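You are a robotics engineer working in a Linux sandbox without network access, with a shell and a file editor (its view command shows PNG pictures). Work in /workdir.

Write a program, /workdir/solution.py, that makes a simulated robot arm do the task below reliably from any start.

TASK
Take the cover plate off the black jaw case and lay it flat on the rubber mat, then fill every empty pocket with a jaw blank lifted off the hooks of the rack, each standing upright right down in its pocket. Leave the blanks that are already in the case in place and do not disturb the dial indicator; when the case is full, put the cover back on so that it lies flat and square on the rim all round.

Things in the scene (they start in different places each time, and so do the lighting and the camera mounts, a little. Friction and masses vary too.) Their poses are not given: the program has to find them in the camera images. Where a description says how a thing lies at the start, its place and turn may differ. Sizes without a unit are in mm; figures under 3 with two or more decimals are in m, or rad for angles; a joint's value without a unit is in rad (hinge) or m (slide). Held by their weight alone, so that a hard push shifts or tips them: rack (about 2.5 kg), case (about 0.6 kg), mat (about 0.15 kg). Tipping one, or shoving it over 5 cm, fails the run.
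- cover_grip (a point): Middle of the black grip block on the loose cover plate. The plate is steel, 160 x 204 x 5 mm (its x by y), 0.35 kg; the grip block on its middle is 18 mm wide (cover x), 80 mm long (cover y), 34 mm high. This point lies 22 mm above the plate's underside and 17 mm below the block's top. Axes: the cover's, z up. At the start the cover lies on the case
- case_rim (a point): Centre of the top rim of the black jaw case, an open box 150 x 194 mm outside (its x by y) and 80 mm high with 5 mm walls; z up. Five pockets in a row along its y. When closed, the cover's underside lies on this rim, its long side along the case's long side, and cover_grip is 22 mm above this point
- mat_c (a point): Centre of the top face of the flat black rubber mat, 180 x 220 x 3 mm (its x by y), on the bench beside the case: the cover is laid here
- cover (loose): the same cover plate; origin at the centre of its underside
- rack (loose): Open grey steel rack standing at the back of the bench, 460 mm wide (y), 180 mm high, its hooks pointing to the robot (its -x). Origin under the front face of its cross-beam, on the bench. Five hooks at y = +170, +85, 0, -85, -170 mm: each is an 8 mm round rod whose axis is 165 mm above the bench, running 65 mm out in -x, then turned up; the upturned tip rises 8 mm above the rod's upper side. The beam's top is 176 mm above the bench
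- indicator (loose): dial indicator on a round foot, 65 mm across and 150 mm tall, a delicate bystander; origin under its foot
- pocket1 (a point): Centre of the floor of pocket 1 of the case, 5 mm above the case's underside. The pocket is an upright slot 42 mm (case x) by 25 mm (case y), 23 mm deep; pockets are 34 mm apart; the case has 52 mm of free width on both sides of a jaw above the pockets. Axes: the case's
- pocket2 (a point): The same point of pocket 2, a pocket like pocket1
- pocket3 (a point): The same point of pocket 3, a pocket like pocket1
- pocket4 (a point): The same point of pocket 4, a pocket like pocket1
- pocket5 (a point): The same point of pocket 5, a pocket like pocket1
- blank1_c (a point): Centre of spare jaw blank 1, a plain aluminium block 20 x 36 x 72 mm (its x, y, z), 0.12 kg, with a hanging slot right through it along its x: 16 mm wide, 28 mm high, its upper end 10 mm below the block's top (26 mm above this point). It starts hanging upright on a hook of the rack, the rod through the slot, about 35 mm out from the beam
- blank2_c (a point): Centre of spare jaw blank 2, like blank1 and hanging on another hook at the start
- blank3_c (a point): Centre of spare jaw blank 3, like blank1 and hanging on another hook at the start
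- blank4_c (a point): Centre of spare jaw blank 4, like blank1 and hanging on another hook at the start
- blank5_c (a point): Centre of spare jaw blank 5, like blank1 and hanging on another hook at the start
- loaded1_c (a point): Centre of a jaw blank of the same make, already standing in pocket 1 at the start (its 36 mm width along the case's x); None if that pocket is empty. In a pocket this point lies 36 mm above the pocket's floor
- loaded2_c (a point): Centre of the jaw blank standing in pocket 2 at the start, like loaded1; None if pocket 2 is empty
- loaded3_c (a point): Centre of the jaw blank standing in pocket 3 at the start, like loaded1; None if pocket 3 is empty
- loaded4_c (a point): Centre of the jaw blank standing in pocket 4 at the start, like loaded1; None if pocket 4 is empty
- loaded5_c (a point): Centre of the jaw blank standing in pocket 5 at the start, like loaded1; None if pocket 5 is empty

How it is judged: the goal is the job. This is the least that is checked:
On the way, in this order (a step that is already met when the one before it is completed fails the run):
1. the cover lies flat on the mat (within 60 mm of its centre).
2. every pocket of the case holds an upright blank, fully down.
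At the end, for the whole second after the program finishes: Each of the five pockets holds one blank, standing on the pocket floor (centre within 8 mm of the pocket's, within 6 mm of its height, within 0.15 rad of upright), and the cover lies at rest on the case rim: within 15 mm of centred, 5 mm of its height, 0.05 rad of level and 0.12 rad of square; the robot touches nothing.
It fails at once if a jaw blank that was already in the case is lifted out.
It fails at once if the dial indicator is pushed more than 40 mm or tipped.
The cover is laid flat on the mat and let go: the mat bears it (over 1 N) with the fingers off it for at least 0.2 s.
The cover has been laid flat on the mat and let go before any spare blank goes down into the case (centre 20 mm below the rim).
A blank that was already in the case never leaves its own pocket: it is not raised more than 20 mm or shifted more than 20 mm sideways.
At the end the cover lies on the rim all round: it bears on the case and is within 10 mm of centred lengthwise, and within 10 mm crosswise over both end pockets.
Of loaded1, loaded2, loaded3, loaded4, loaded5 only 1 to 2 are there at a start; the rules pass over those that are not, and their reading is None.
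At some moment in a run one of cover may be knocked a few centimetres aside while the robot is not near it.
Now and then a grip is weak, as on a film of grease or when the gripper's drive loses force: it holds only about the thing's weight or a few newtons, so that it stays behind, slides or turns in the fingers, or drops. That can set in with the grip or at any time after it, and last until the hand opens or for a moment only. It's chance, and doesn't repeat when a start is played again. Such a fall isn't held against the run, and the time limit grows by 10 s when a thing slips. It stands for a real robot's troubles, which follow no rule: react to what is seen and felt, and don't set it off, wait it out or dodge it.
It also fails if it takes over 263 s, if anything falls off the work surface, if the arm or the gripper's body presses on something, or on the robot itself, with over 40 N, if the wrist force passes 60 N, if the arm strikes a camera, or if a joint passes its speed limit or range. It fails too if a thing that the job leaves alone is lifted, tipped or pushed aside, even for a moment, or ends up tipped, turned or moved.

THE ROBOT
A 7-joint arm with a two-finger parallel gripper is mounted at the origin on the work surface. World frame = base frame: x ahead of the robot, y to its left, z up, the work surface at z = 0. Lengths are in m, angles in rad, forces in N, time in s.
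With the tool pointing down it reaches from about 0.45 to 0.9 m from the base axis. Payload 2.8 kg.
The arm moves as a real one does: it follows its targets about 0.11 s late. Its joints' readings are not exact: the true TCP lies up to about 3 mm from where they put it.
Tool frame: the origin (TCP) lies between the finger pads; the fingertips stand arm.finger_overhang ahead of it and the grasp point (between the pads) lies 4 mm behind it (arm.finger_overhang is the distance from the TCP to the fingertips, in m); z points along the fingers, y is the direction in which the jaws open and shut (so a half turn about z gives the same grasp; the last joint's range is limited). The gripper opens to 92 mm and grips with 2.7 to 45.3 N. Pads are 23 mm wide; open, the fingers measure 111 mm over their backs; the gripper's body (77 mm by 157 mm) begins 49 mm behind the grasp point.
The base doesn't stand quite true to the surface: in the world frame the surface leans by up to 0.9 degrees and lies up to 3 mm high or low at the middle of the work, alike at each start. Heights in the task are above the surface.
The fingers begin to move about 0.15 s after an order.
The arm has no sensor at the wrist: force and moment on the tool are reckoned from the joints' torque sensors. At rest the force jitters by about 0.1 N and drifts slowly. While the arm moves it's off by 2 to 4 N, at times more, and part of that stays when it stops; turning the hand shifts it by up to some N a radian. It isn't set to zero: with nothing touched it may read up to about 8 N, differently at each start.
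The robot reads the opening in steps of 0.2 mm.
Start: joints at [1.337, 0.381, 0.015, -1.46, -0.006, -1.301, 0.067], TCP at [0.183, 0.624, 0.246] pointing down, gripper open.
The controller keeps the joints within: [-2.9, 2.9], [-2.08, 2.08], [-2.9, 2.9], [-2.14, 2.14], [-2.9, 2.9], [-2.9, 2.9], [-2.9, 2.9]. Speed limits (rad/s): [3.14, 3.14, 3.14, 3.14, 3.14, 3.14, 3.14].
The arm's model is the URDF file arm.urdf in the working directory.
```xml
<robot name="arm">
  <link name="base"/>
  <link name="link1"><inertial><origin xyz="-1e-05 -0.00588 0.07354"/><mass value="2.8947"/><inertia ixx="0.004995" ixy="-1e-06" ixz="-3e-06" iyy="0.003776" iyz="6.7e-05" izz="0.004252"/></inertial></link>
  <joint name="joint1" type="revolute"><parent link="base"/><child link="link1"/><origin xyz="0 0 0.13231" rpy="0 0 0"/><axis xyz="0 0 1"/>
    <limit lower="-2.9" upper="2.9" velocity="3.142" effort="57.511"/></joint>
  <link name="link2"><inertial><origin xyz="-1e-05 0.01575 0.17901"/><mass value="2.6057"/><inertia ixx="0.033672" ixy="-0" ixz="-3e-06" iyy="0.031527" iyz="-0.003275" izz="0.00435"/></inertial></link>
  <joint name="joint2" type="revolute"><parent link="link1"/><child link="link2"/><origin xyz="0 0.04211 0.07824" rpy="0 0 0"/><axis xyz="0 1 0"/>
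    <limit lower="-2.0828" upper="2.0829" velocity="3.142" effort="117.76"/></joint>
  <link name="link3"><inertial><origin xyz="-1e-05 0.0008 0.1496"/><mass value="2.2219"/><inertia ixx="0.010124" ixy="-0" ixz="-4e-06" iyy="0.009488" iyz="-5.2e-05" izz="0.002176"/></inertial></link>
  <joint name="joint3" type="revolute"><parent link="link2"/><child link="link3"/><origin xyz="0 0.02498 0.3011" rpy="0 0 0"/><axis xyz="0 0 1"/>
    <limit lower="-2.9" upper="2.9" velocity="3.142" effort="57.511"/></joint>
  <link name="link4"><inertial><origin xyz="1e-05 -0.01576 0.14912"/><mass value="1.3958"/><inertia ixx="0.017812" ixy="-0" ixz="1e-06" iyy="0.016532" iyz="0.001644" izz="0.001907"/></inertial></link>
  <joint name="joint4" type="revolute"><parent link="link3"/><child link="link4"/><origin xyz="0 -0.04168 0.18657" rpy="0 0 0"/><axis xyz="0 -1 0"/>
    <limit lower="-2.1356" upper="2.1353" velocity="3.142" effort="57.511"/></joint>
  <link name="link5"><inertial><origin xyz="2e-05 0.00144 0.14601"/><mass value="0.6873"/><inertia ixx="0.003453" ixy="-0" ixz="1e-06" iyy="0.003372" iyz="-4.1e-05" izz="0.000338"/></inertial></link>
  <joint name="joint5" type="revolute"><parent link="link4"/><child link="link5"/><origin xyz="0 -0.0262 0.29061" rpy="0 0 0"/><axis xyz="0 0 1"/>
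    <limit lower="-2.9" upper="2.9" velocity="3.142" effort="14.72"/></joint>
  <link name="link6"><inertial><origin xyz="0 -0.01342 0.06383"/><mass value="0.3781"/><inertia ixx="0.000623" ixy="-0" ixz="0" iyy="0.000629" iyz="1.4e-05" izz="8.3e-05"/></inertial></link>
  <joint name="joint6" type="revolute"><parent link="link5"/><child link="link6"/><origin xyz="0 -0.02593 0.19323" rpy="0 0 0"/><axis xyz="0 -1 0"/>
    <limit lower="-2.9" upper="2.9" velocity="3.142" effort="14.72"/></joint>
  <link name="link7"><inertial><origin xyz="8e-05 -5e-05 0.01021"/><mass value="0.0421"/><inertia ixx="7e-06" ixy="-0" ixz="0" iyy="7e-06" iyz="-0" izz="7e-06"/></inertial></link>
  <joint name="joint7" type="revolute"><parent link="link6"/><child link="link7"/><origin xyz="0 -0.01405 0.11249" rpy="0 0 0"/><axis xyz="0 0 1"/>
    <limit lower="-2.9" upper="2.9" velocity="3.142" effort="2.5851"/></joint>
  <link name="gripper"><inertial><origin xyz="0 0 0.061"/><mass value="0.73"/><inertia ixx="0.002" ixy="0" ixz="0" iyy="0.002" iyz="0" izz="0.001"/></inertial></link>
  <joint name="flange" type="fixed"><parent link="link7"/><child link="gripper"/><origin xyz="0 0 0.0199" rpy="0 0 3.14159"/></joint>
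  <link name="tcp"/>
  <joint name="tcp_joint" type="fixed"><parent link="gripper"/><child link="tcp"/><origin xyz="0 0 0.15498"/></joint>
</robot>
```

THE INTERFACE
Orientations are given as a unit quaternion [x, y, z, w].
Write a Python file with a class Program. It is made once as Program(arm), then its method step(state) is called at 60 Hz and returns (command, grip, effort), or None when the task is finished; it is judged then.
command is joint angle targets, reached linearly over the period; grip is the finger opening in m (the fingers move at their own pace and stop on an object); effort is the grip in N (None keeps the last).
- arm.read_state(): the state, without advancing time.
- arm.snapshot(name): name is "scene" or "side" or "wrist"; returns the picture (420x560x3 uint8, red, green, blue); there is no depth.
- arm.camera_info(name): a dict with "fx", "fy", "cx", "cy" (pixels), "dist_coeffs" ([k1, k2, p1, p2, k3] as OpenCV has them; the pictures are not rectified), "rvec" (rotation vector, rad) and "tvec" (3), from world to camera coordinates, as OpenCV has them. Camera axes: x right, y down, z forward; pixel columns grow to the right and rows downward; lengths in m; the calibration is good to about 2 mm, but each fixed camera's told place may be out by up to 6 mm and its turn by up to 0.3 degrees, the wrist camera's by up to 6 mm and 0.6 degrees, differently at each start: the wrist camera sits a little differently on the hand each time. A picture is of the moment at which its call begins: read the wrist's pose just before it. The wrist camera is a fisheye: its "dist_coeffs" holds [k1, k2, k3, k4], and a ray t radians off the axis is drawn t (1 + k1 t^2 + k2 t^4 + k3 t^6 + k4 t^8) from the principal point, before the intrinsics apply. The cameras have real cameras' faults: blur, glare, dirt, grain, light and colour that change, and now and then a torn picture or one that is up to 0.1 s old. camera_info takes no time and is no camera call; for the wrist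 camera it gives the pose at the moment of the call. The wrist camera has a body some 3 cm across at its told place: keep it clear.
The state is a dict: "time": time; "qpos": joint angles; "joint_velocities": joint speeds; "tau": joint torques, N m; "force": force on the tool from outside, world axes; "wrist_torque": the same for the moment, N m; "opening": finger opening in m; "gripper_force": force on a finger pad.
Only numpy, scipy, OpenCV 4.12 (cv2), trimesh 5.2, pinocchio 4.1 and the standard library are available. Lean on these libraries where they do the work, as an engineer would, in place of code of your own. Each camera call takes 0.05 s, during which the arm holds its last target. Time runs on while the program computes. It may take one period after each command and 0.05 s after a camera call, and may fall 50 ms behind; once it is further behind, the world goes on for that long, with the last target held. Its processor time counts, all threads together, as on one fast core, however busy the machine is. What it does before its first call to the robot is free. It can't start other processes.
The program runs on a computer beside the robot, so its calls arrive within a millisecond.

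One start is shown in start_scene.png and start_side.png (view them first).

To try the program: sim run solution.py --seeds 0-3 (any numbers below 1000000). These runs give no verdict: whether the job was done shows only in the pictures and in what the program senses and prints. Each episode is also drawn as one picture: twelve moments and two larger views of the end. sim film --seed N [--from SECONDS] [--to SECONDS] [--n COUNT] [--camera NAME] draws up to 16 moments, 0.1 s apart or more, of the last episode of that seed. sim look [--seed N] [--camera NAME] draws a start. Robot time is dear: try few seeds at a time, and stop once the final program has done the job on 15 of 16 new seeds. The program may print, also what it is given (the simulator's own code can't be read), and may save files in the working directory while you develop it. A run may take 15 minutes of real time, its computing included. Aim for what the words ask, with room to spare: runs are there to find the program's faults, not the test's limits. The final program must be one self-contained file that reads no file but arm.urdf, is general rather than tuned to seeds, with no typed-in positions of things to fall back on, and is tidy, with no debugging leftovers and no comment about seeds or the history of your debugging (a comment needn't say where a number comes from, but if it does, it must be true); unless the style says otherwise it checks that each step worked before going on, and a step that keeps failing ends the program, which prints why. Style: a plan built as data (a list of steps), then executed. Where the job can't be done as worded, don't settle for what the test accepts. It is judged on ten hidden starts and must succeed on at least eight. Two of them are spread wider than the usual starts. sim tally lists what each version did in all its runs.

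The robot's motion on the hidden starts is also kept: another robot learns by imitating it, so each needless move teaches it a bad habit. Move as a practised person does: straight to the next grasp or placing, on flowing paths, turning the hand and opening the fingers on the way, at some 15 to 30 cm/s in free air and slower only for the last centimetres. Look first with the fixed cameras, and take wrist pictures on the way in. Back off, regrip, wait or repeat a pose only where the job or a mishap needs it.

View /workdir/start_scene.png

View /workdir/start_side.png

```bash
cd /workdir; ls -la; sim --help; sim run --help; sim look --help; sim film --help; nproc; python3 --version; cat arm.urdf | head -5
```

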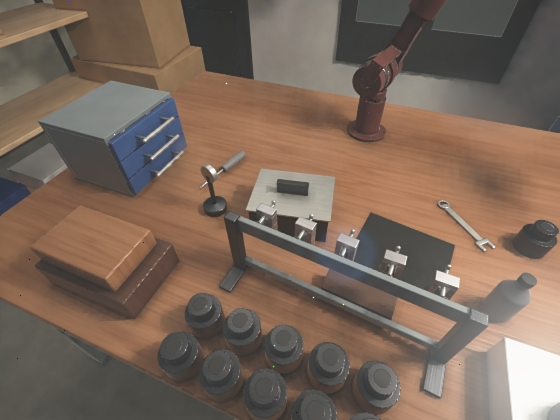

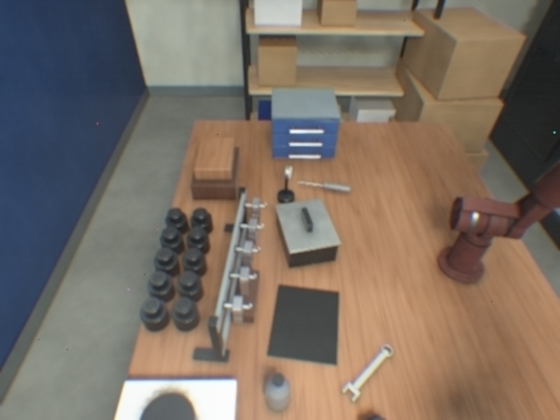

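```text
total 520
drwxr-xr-x  3 agent agent   4096 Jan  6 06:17 .
drwxr-xr-x 23 root  root    4096 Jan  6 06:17 ..
-rw-r--r--  1 agent agent   3458 Jan  1  1970 arm.urdf
drwxr-xr-x  2 agent agent   4096 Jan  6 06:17 pics
-rw-r--r--  1 agent agent 275752 Jan  1  1970 start_scene.png
-rw-r--r--  1 agent agent 237173 Jan  1  1970 start_side.png
usage: sim [-h] {run,look,film,tally} ...

positional arguments:
  {run,look,film,tally}

options:
  -h, --help            show this help message and exit
usage: sim run [-h] [--seeds SEEDS] [--film] program

positional arguments:
  program

options:
  -h, --help     show this help message and exit
  --seeds SEEDS
  --film
usage: sim look [-h] [--seed SEED] [--camera CAMERA]

options:
  -h, --help       show this help message and exit
  --seed SEED
  --camera CAMERA
usage: sim film [-h] [--seed SEED] [--from START] [--to STOP] [--n N]
                [--camera CAMERA]

options:
  -h, --help       show this help message and exit
  --seed SEED
  --from START
  --to STOP
  --n N
  --camera CAMERA
4
Python 3.13.15
<robot name="arm">
  <link name="base"/>
  <link name="link1"><inertial><origin xyz="-1e-05 -0.00588 0.07354"/><mass value="2.8947"/><inertia ixx="0.004995" ixy="-1e-06" ixz="-3e-06" iyy="0.003776" iyz="6.7e-05" izz="0.004252"/></inertial></link>
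  <joint name="joint1" type="revolute"><parent link="base"/><child link="link1"/><origin xyz="0 0 0.13231" rpy="0 0 0"/><axis xyz="0 0 1"/>
    <limit lower="-2.9" upper="2.9" velocity="3.142" effort="57.511"/></joint>
```

```bash
cd /workdir; ls pics; sim tally; time sim look --seed 1; sim look --seed 1 --camera wrist; ls pics; python3 -c "import matplotlib; print('mpl')"; pip list 2>/dev/null
```

```text
no runs yet
picture: /workdir/pics/look_1.png
picture: /workdir/pics/look_2.png
look_1.png
look_2.png

real	0m7.126s
user	0m0.061s
sys	0m0.037s
Traceback (most recent call last):
  File "<string>", line 1, in <module>
    import matplotlib; print('mpl')
    ^^^^^^^^^^^^^^^^^
ModuleNotFoundError: No module named 'matplotlib'
```

View /workdir/pics/look_1.png

View /workdir/pics/look_2.png

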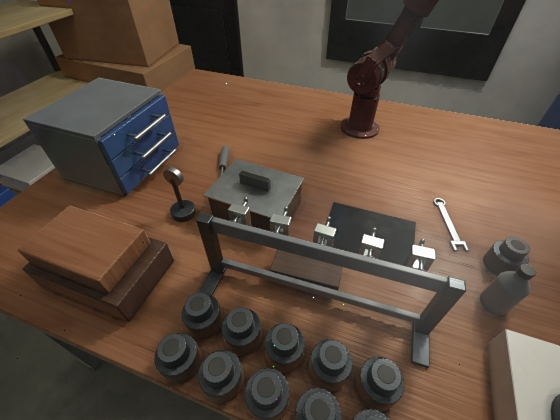

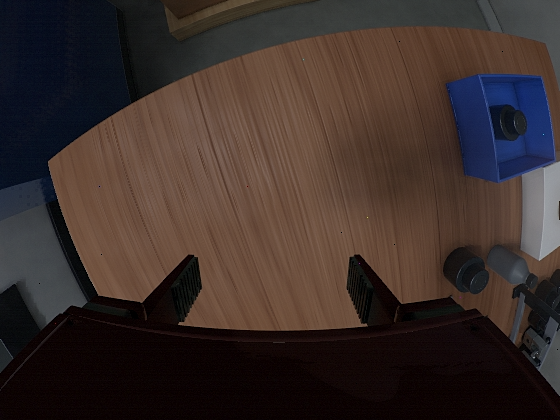

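```bash
cd /workdir; mkdir -p dev data; cat > dev/cap0.py <<'E'
import numpy as np, pickle, time, os
class Program:
    def __init__(s, arm):
        s.arm=arm
    def step(s, st):
        d={'state':st,'overhang':s.arm.finger_overhang,'img':{}, 'info':{}}
        for n in ['scene','side','wrist']:
            d['info'][n]=s.arm.camera_info(n)
            d['img'][n]=[s.arm.snapshot(n) for i in range(3 if n!='wrist' else 1)]
        tag='%d'%(time.time()*1000)
        pickle.dump(d,open('data/cap_%s.pkl'%tag,'wb'))
        print(tag, os.getcwd(), [a for a in dir(s.arm) if not a.startswith('_')], st, d['info'], d['overhang'])
        return None
E
time sim run dev/cap0.py --seeds 0-1; ls data pics
```

```text
seed 0: ran (1.65 s)
  peaks (forces smoothed over 0.04 s; joint_speed as a share of its limit): {'wrist_N': 0.01, 'joint_speed': 0.0}
  printed:
    1799216306833 /workdir ['Unreachable', 'camera_info', 'finger_overhang', 'read_state', 'snapshot'] {'time': 0.0, 'qpos': array([ 1.33556542,  0.38090491,  0.01767313, -1.45998589, -0.00583956,
           -1.30084325,  0.06804726]), 'joint_velocities': array([-0.00063195, -0.00055437, -0.00080769,  0.00012329,  0.00021743,
            0.00119076, -0.00015851]), 'tau': array([  1.35557971, -28.78650687,  -0.13045599,  12.90269252,
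            -0.20890336,  -1.33037064,  -0.19166148]), 'force': array([ 2.79583932,  3.2146885 , -5.24688423]), 'wrist_torque': array([ 0.40789262, -0.69664888, -0.21149082]), 'gripper_force': 0.0, 'opening': 0.091635} {'scene': {'fx': 307.7666666666667, 'fy': 307.7666666666667, 'cx': 283.56, 'cy': 205.73166666666668, 'dist_coeffs': array([0., 0., 0., 0., 0.]), 'rvec': array([ 1.41975612,  2.18265192, -0.83433831]), 'tvec': array([ 0.31358219, -0.2766178 ,  1.13065124])}, 'side': {'fx': 372.89000000000004, 'fy': 372.89000000000004, 'cx': 279.5, 'cy': 209.5, 'dist_coeffs': array([-0.05,  0.06,  0.  ,  0.  ,  0.  ]), 'rvec': array([ 0.04048612,  2.89926759, -1.14854825]), 'tvec': array([0.57127398, 0.14591138, 1.15750473])}, 'wrist': {'fx': 262.41249999999997, 'fy': 262.465, 'cx': 282.22999999999996, 'cy': 219.7445, 'dist_coeffs': array([-2.25e-02,  9.90e-04, -1.69e-03, -3.00e-05]), 'rvec': array([-2.84182018,  0.40814113,  0.05719677]), 'tvec': array([-0.00087409,  0.59077037,  0.56130102])}} 0.008
seed 1: ran (1.65 s)
  peaks (forces smoothed over 0.04 s; joint_speed as a share of its limit): {'wrist_N': 0.01, 'joint_speed': 0.0}
  printed:
    1799216304083 /workdir ['Unreachable', 'camera_info', 'finger_overhang', 'read_state', 'snapshot'] {'time': 0.0, 'qpos': array([ 1.33557   ,  0.38090911,  0.01766673, -1.45999046, -0.00583827,
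           -1.30083112,  0.06803819]), 'joint_velocities': array([-5.32269478e-04, -3.01207678e-04,  4.92870736e-04,  7.13007110e-04,
            3.03001164e-04,  6.73330751e-04,  3.67868753e-05]), 'tau': array([ 9.61156527e-01, -2.54855796e+01,  1.47943238e-02,  1.40546895e+01,
           -8.75477818e-01,  5.43016562e-01, -1.87511361e-01]), 'force': array([-0.11773375, -4.603933  , -1.39451128]), 'wrist_torque': array([-0.21090541,  0.0546065 , -0.19776772]), 'gripper_force': 0.0, 'opening': 0.091635} {'scene': {'fx': 307.7666666666667, 'fy': 307.7666666666667, 'cx': 283.56, 'cy': 205.73166666666668, 'dist_coeffs': array([0., 0., 0., 0., 0.]), 'rvec': array([ 1.46784829,  2.1127355 , -0.83323443]), 'tvec': array([ 0.27548875, -0.2887659 ,  1.11720692])}, 'side': {'fx': 372.89000000000004, 'fy': 372.89000000000004, 'cx': 279.5, 'cy': 209.5, 'dist_coeffs': array([-0.05,  0.06,  0.  ,  0.  ,  0.  ]), 'rvec': array([ 0.1101797 ,  2.91468118, -1.14494494]), 'tvec': array([0.57290179, 0.1112595 , 1.18019816])}, 'wrist': {'fx': 262.41249999999997, 'fy': 262.465, 'cx': 282.22999999999996, 'cy': 219.7445, 'dist_coeffs': array([-2.25e-02,  9.90e-04, -1.69e-03, -3.00e-05]), 'rvec': array([-2.84182018,  0.40814113,  0.05719677]), 'tvec': array([-0.00087349,  0.59077026,  0.56130169])}} 0.008
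2 run
data:
cap_1799216304083.pkl
cap_1799216306833.pkl

pics:
look_1.png
look_2.png

real	0m17.821s
user	0m0.087s
sys	0m0.029s
```

```bash
cd /workdir; sed -i "s/print(tag.*/print('TAG',tag)/" dev/cap0.py; mv data/cap_1799216306833.pkl data/s0.pkl; mv data/cap_1799216304083.pkl data/s1.pkl
sim run dev/cap0.py --seeds 2-23 > /tmp/o.txt; python3 - <<'E'
import re,os
t=open('/tmp/o.txt').read()
for s,tag in re.findall(r'seed (\d+):.*?TAG (\d+)',t,re.S): os.rename(f'data/cap_{tag}.pkl',f'data/s{s}.pkl')
import pickle,cv2,numpy as np
for cam in ['scene','side']:
  for k in range(2):
    ims=[pickle.load(open(f'data/s{s}.pkl','rb'))['img'][cam][0] for s in range(12*k,12*k+12)]
    m=np.vstack([np.hstack(ims[i*3:i*3+3]) for i in range(4)])
    cv2.imwrite(f'pics/m_{cam}{k}.png',m[...,::-1])
for s in range(0,24,3):
  d=pickle.load(open(f'data/s{s}.pkl','rb'))
  for cam in ['scene','side','wrist']:
    i=d['info'][cam];R=cv2.Rodrigues(i['rvec'])[0];print(cam,(-R.T@i['tvec']).round(3),R[2].round(2),end=' ')
  print()
E
```

```text
scene [1.013 0.093 0.646] [-0.62 -0.26 -0.74] side [0.604 0.667 0.937] [-0.03 -0.68 -0.73] wrist [0.204 0.691 0.381] [-0.08 -0.26 -0.96] 
scene [1.032 0.083 0.633] [-0.63 -0.27 -0.73] side [0.584 0.691 0.937] [-0.03 -0.71 -0.71] wrist [0.204 0.691 0.381] [-0.08 -0.26 -0.96] 
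scene [1.015 0.087 0.639] [-0.63 -0.24 -0.74] side [0.604 0.668 0.95 ] [-0.05 -0.69 -0.72] wrist [0.204 0.691 0.381] [-0.08 -0.26 -0.96] 
scene [1.021 0.1   0.619] [-0.64 -0.28 -0.72] side [0.617 0.684 0.959] [-0.03 -0.68 -0.74] wrist [0.204 0.691 0.381] [-0.08 -0.26 -0.96] 
scene [1.02  0.098 0.642] [-0.62 -0.29 -0.73] side [0.587 0.686 0.969] [-0.01 -0.67 -0.75] wrist [0.204 0.691 0.381] [-0.08 -0.26 -0.96] 
scene [1.016 0.068 0.617] [-0.64 -0.23 -0.73] side [0.599 0.679 0.967] [-0.02 -0.67 -0.74] wrist [0.204 0.691 0.381] [-0.08 -0.26 -0.96] 
scene [1.026 0.096 0.612] [-0.65 -0.28 -0.71] side [0.593 0.677 0.97 ] [-0.02 -0.67 -0.74] wrist [0.204 0.691 0.381] [-0.08 -0.26 -0.96] 
scene [1.015 0.073 0.647] [-0.62 -0.22 -0.75] side [0.596 0.681 0.954] [-0.03 -0.69 -0.72] wrist [0.204 0.691 0.381] [-0.08 -0.26 -0.96]
```

View /workdir/pics/m_scene0.png

View /workdir/pics/m_side0.png

View /workdir/pics/m_scene1.png

View /workdir/pics/m_side1.png

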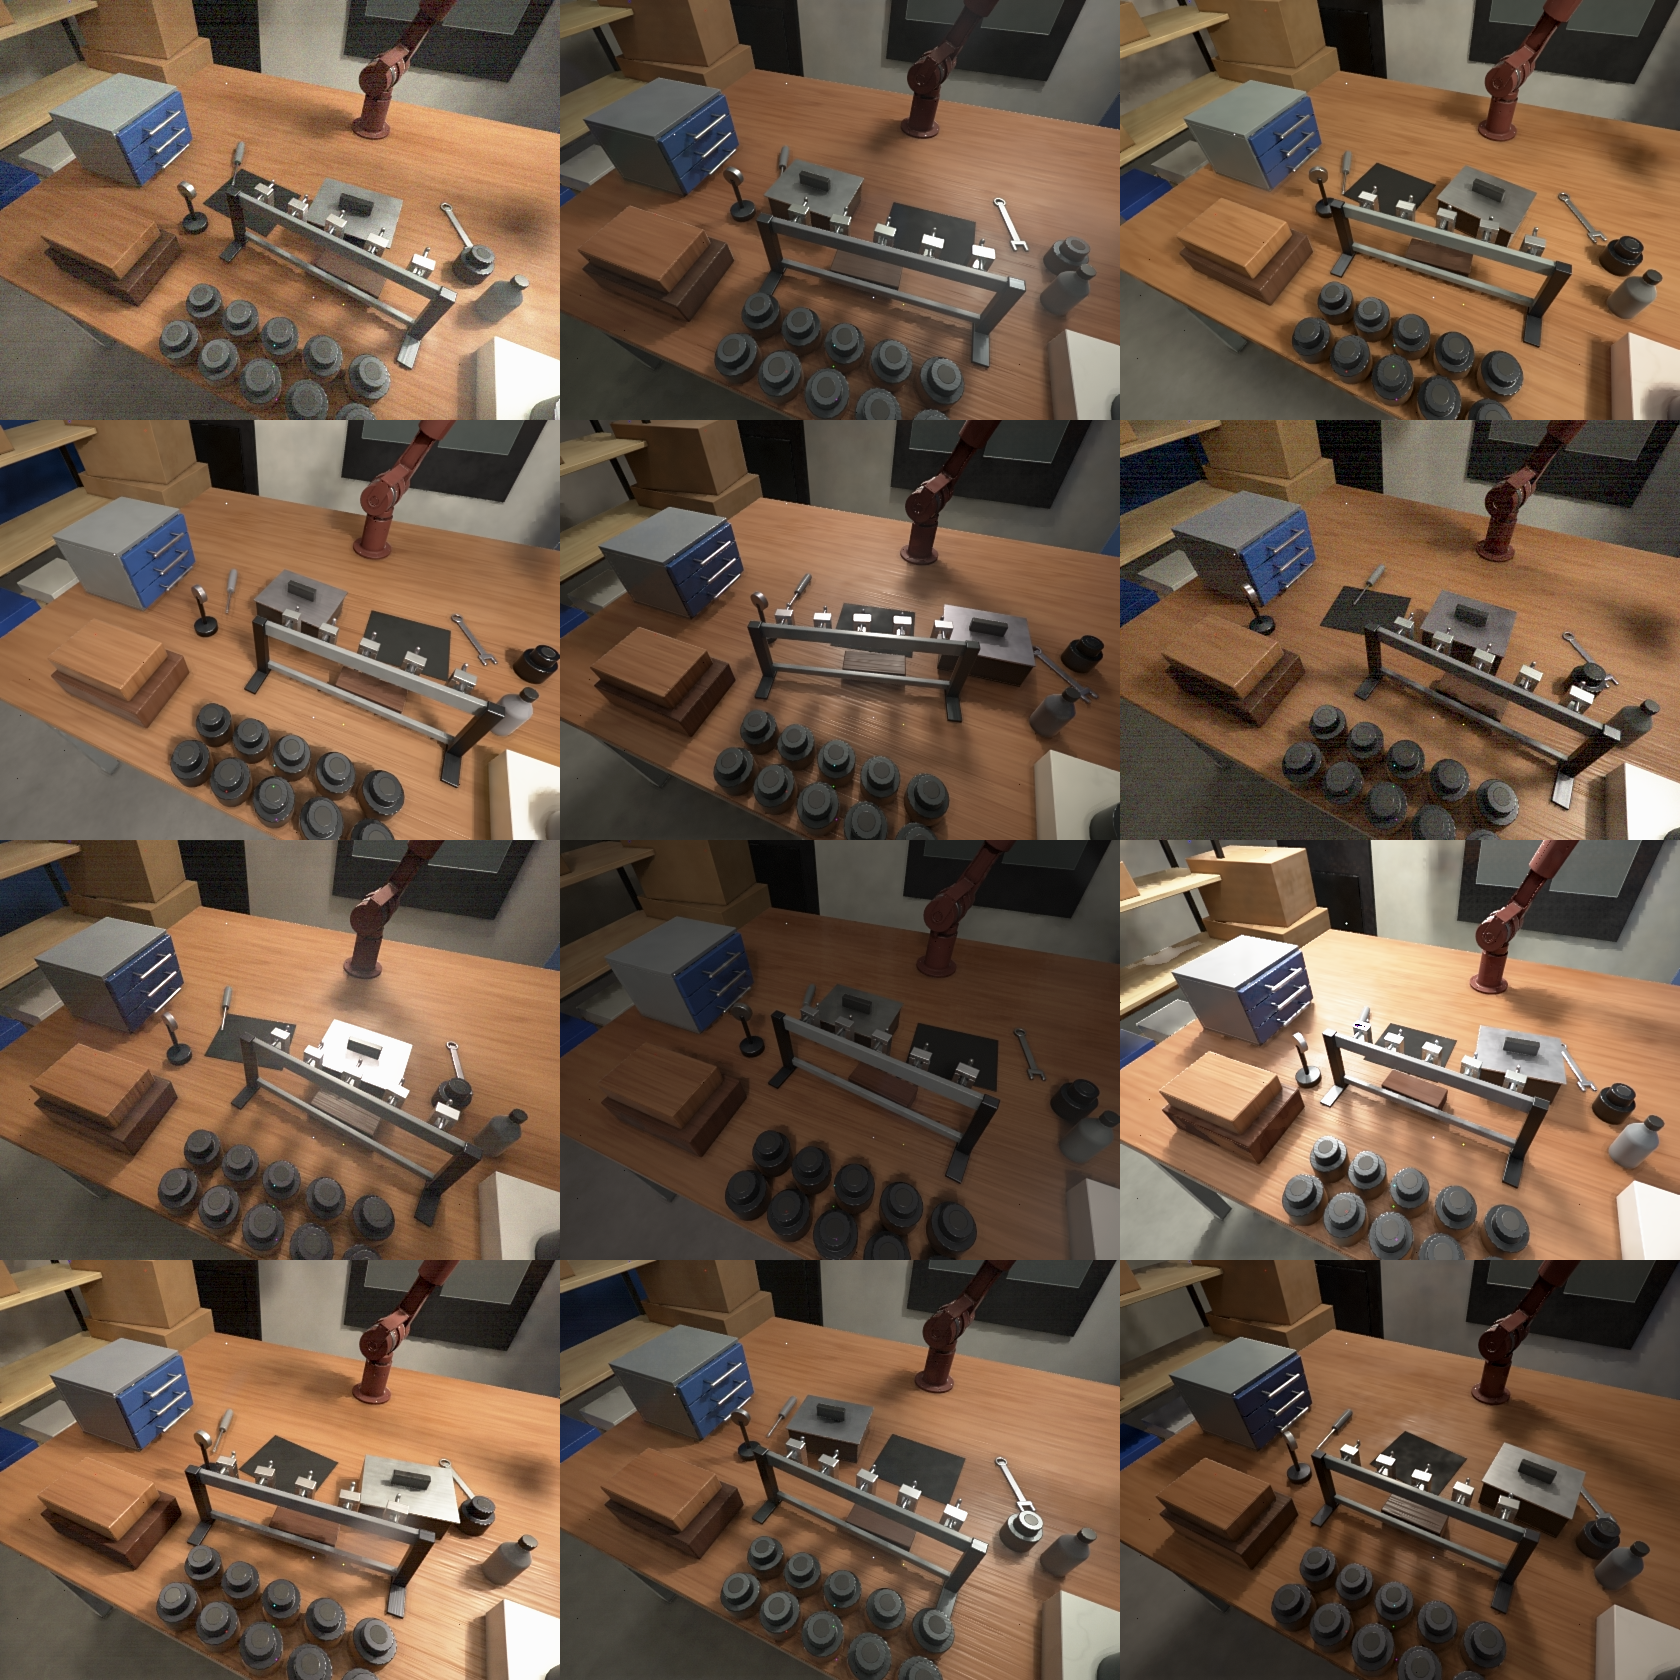

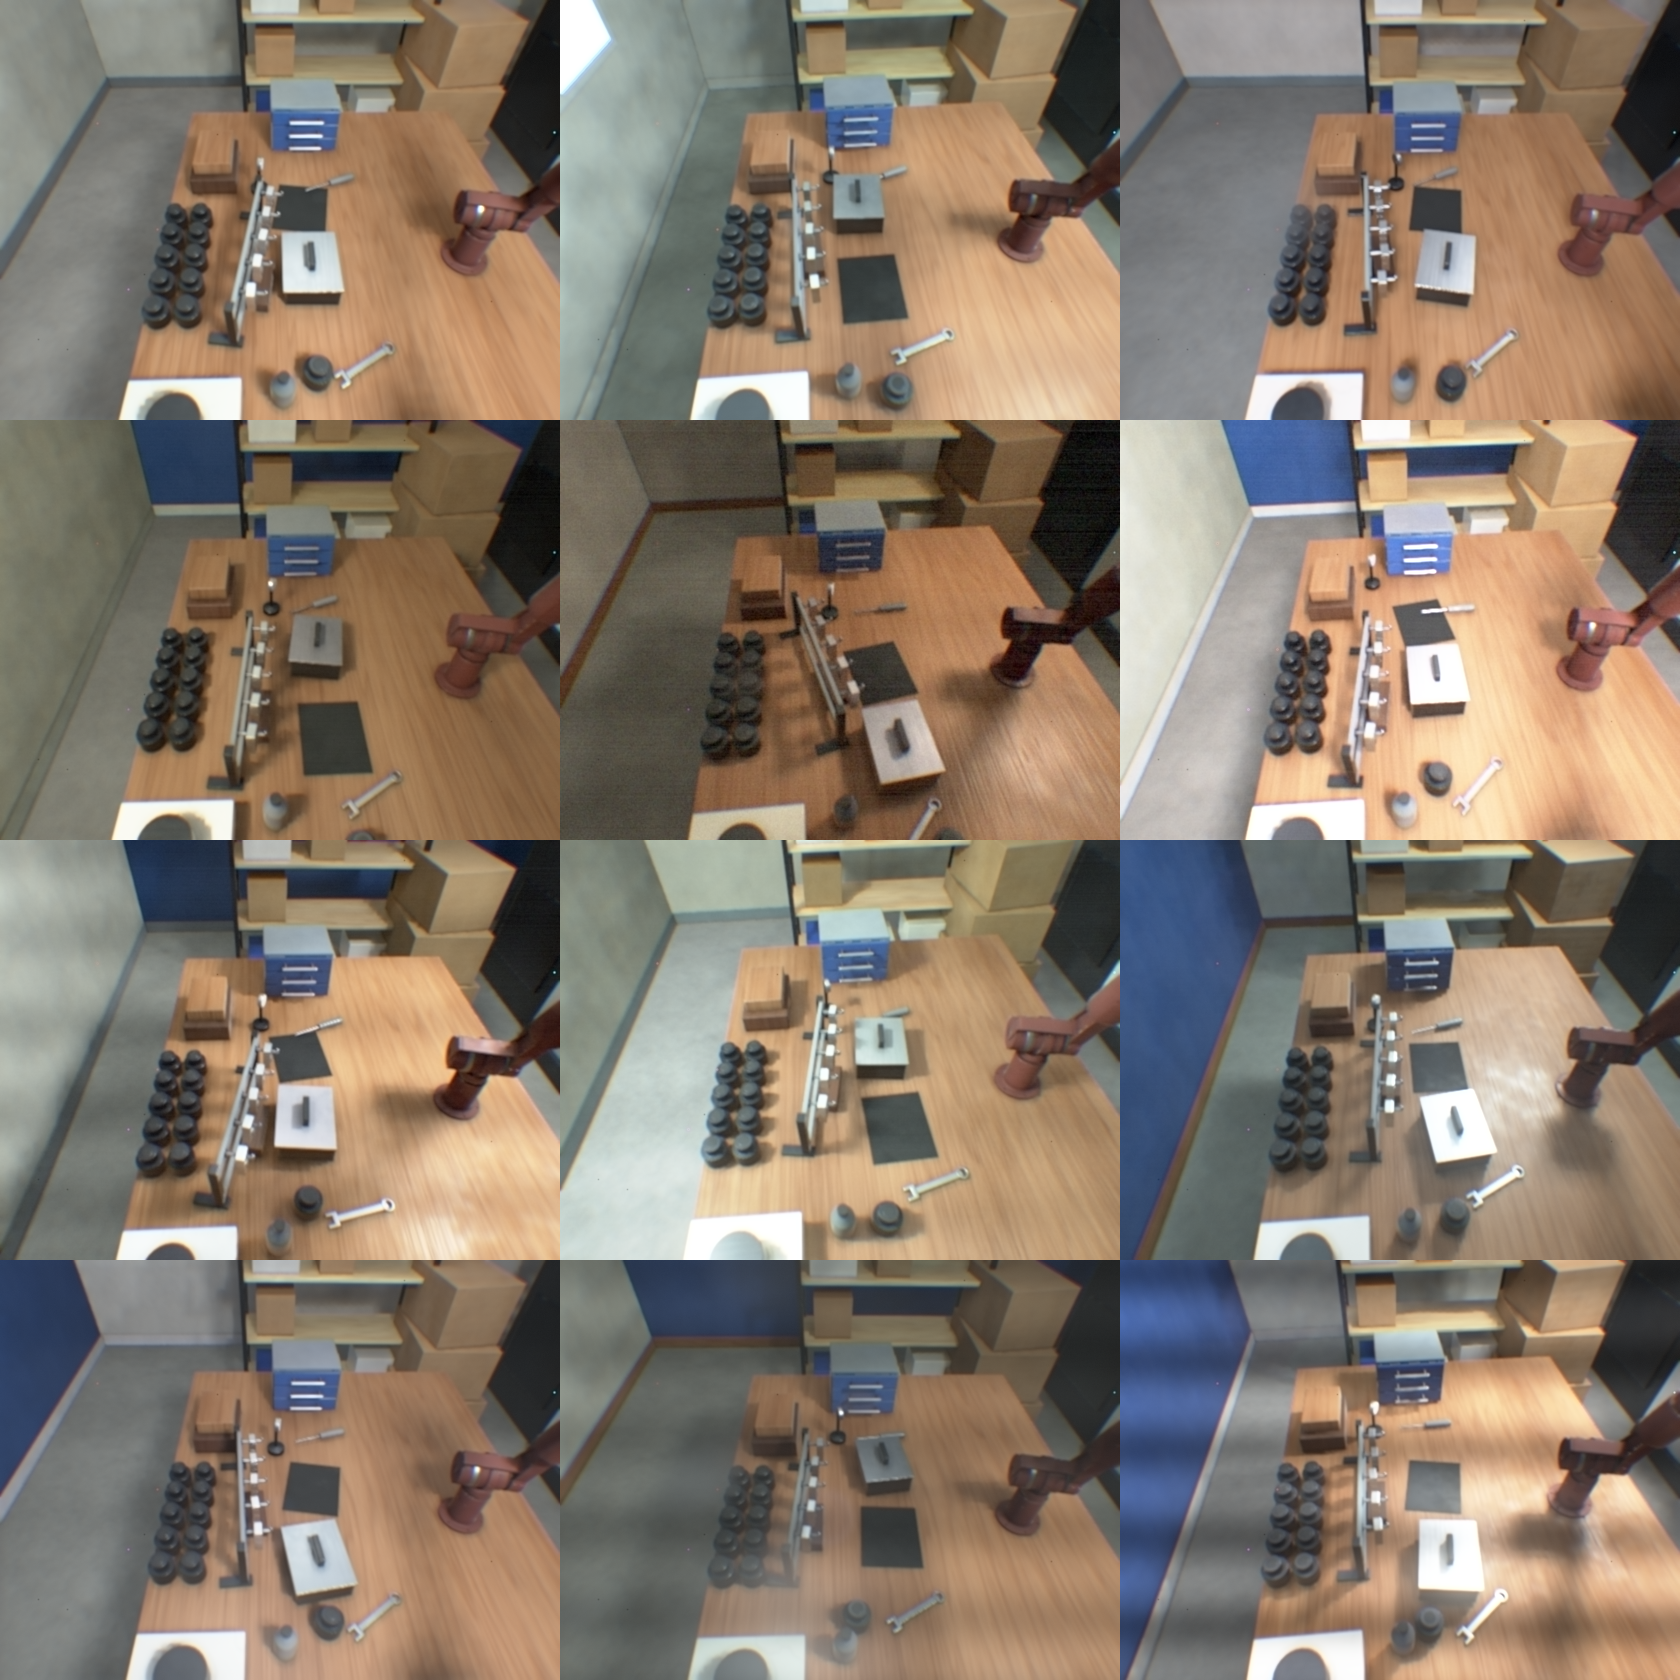

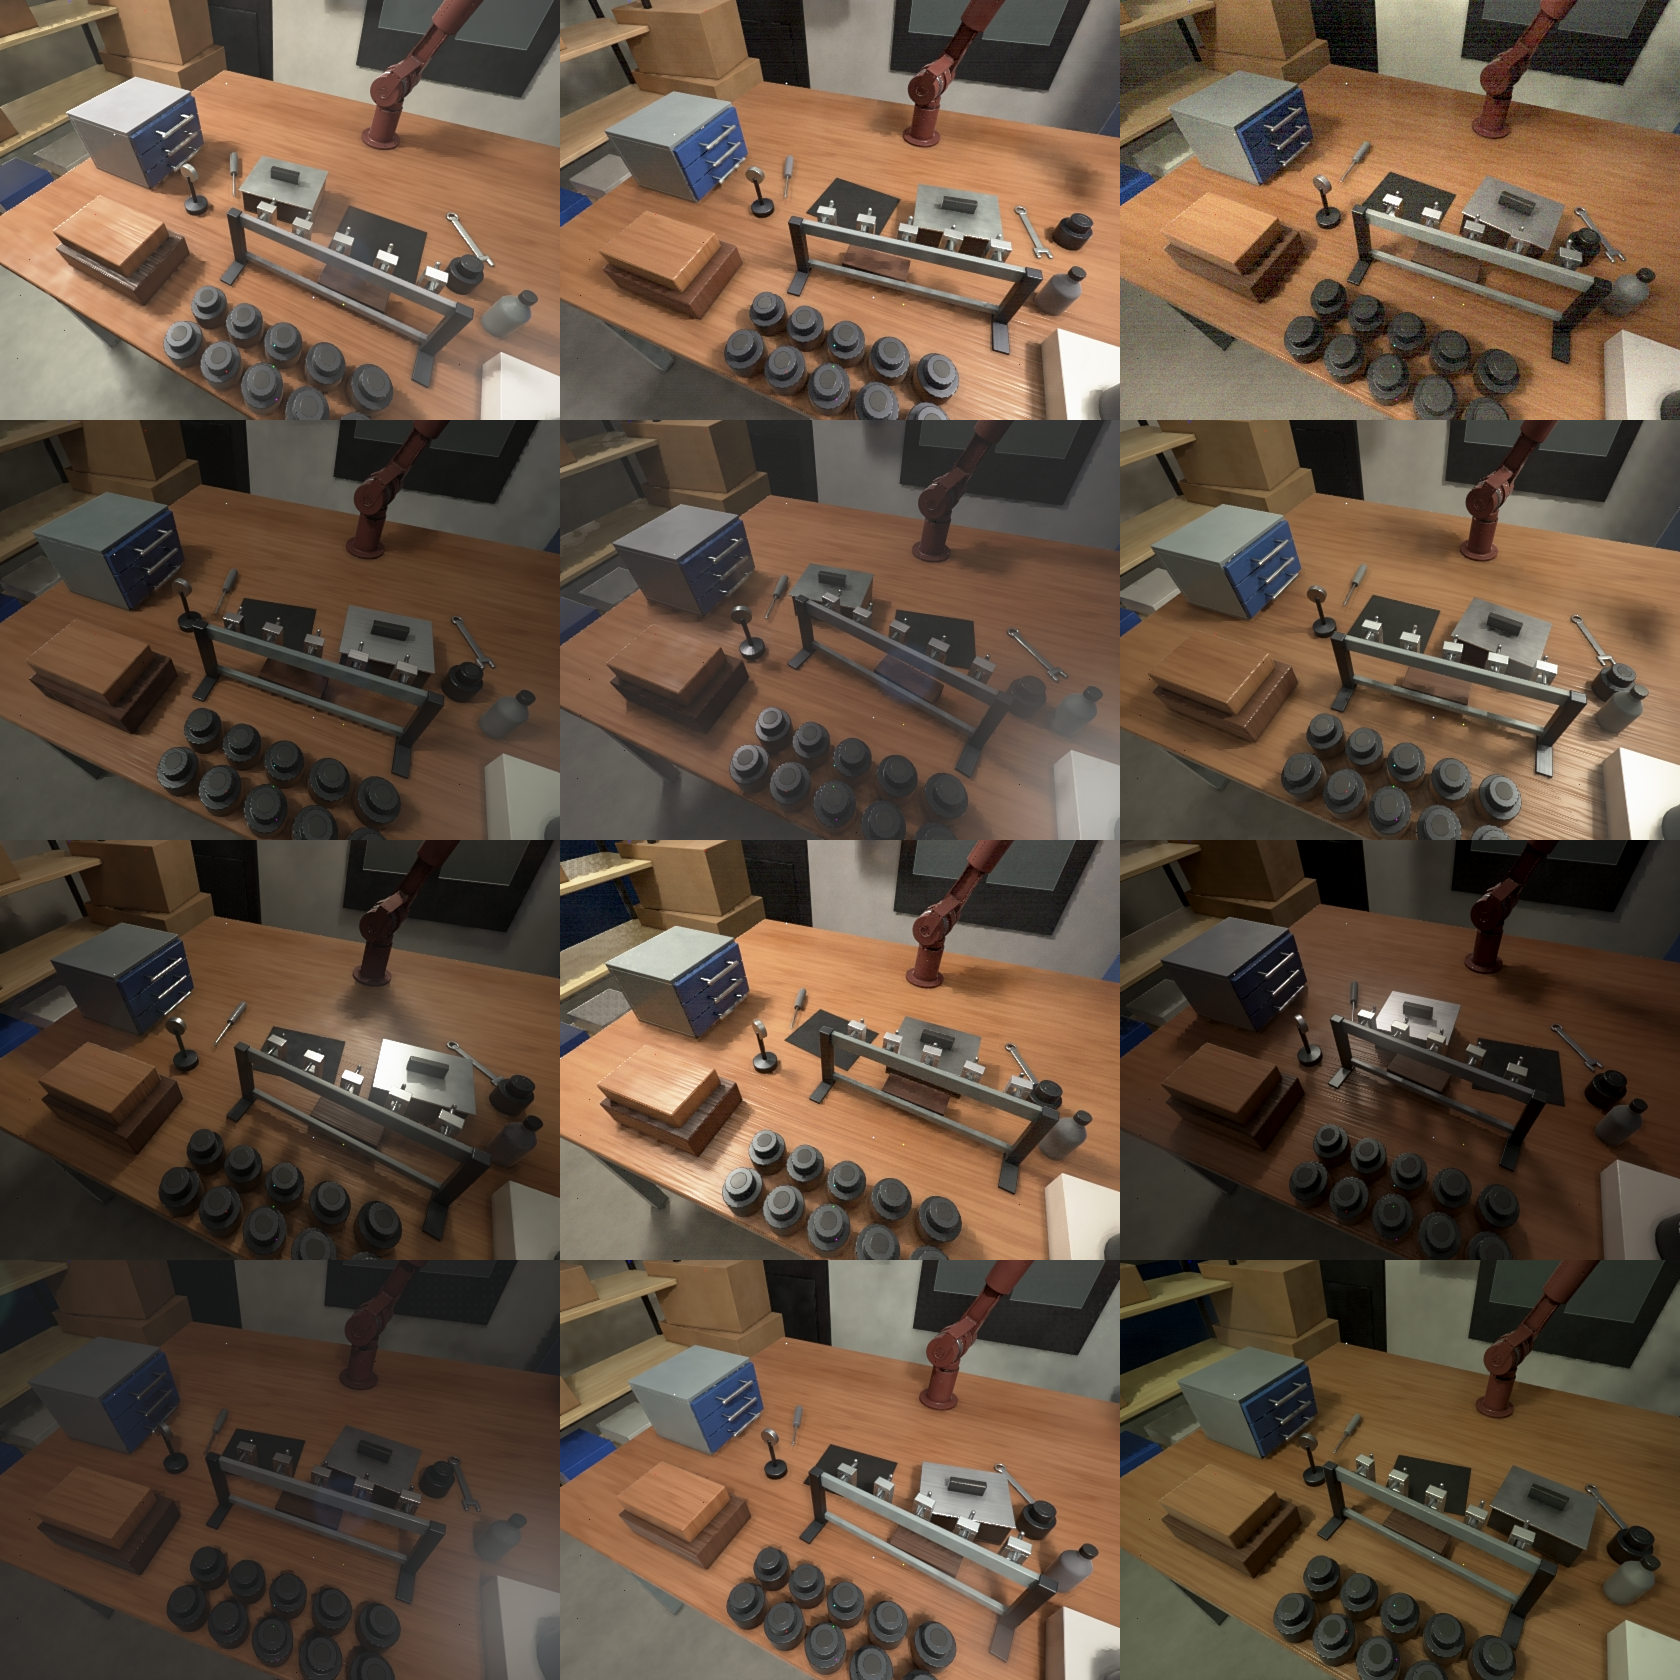

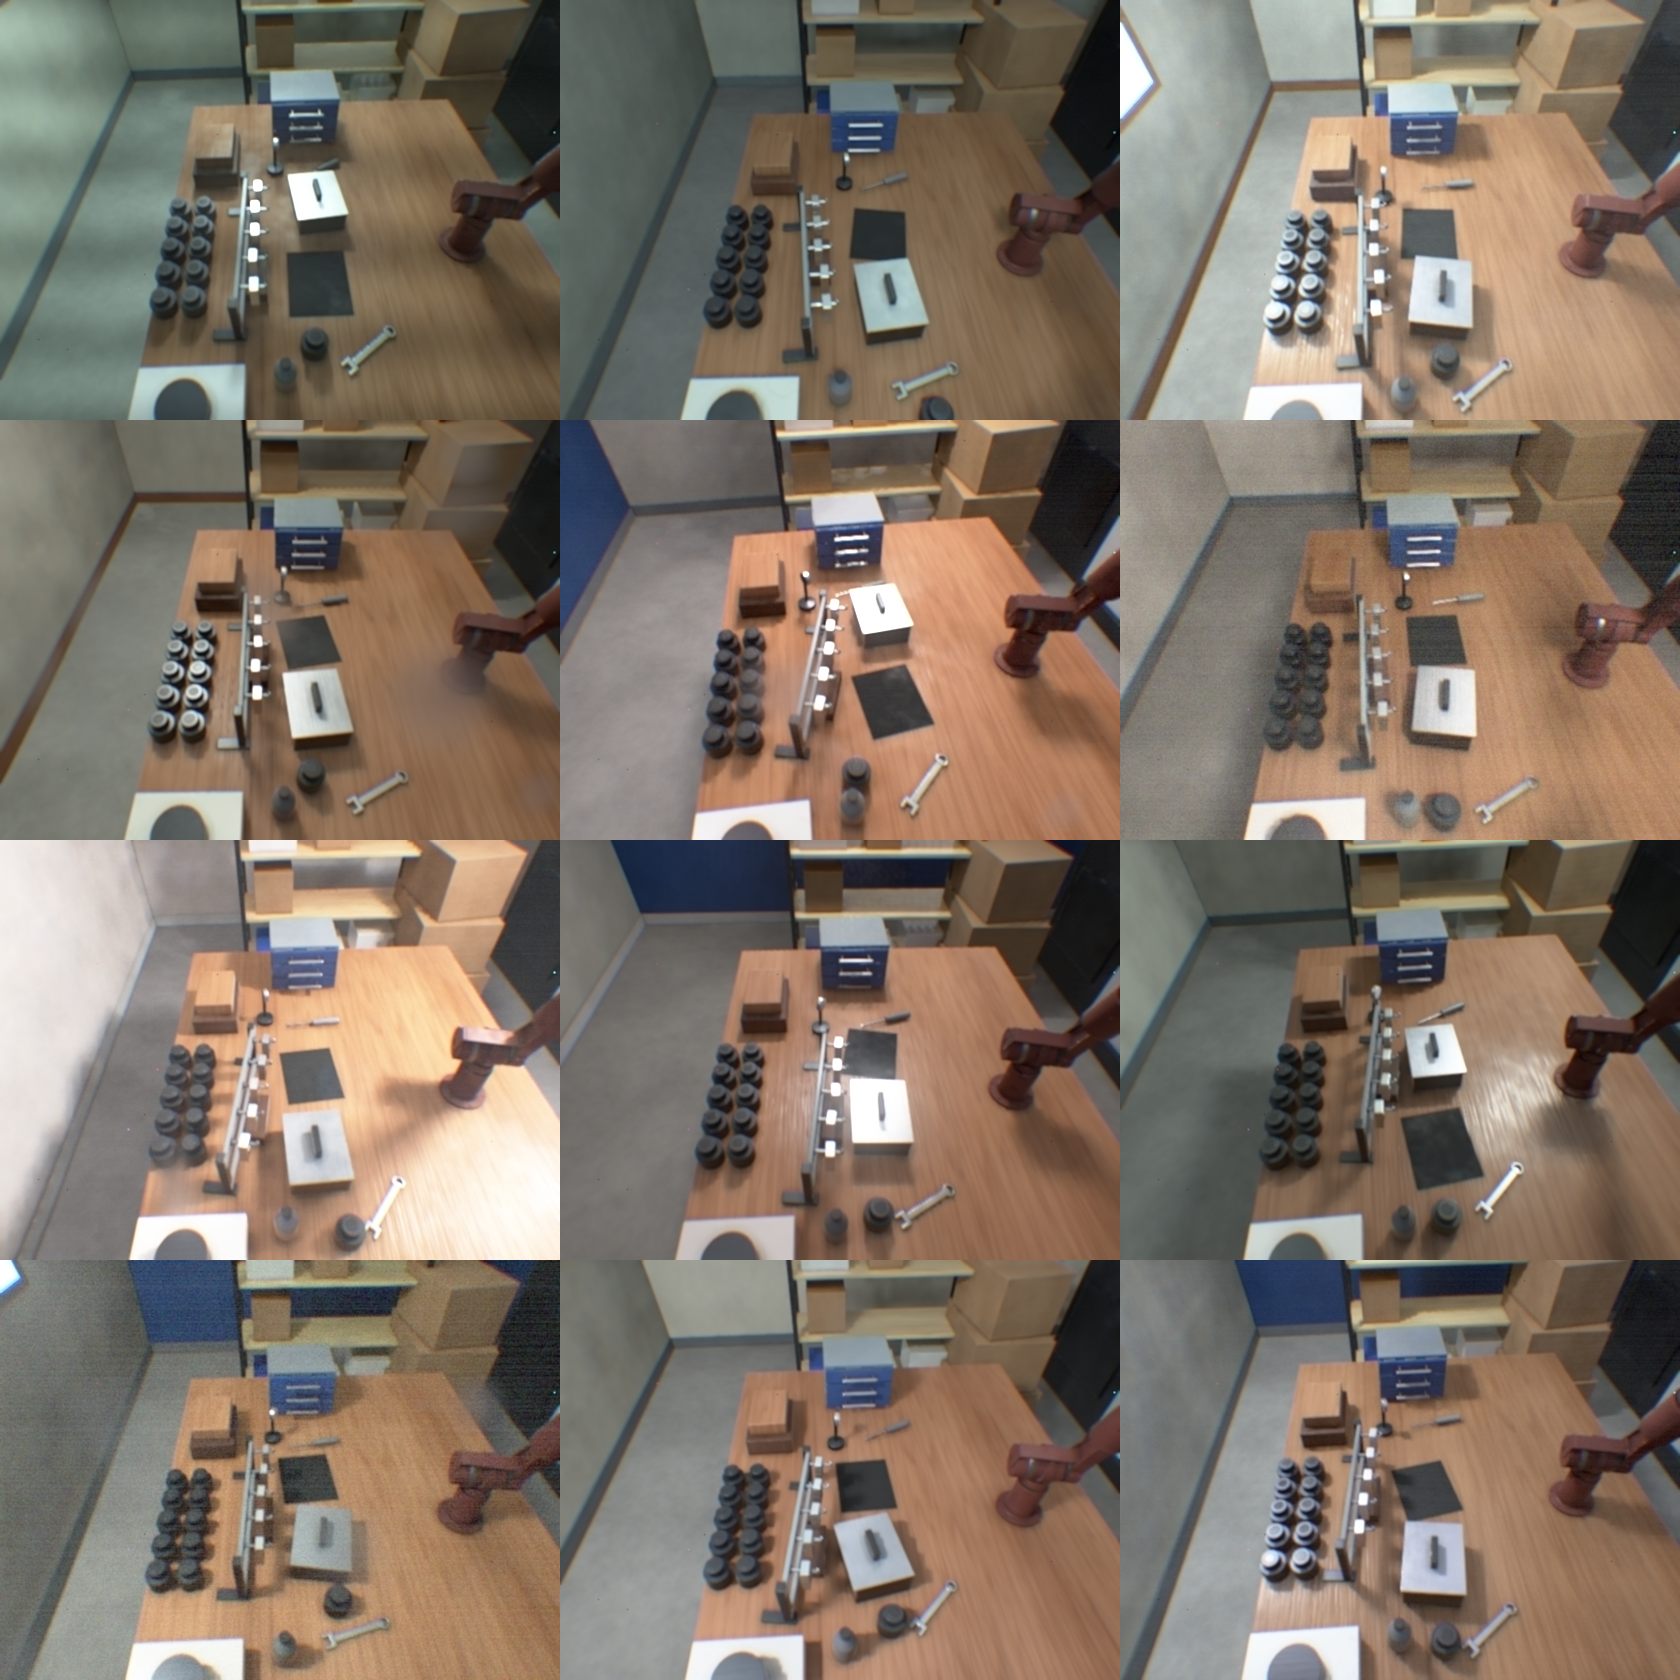

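```bash
cd /workdir; python3 - <<'E'
import pickle,cv2,numpy as np
d=pickle.load(open('data/s13.pkl','rb'))
a=np.mean(d['img']['scene'],0).astype(np.uint8)[150:380,170:510]
cv2.imwrite('pics/z1.png',cv2.resize(a,None,fx=4.5,fy=4.5,interpolation=cv2.INTER_CUBIC)[...,::-1])
ims=[]
for s in range(9):
    d=pickle.load(open(f'data/s{s}.pkl','rb'))
    a=d['img']['wrist'][0][230:360,130:430]
    a=(255*(a/255.)**0.6).astype(np.uint8)
    ims.append(cv2.resize(a,None,fx=2,fy=2,interpolation=cv2.INTER_CUBIC))
cv2.imwrite('pics/z2.png',np.vstack([np.hstack(ims[i*3:i*3+3]) for i in range(3)])[...,::-1])
E
```

View /workdir/pics/z1.png

View /workdir/pics/z2.png

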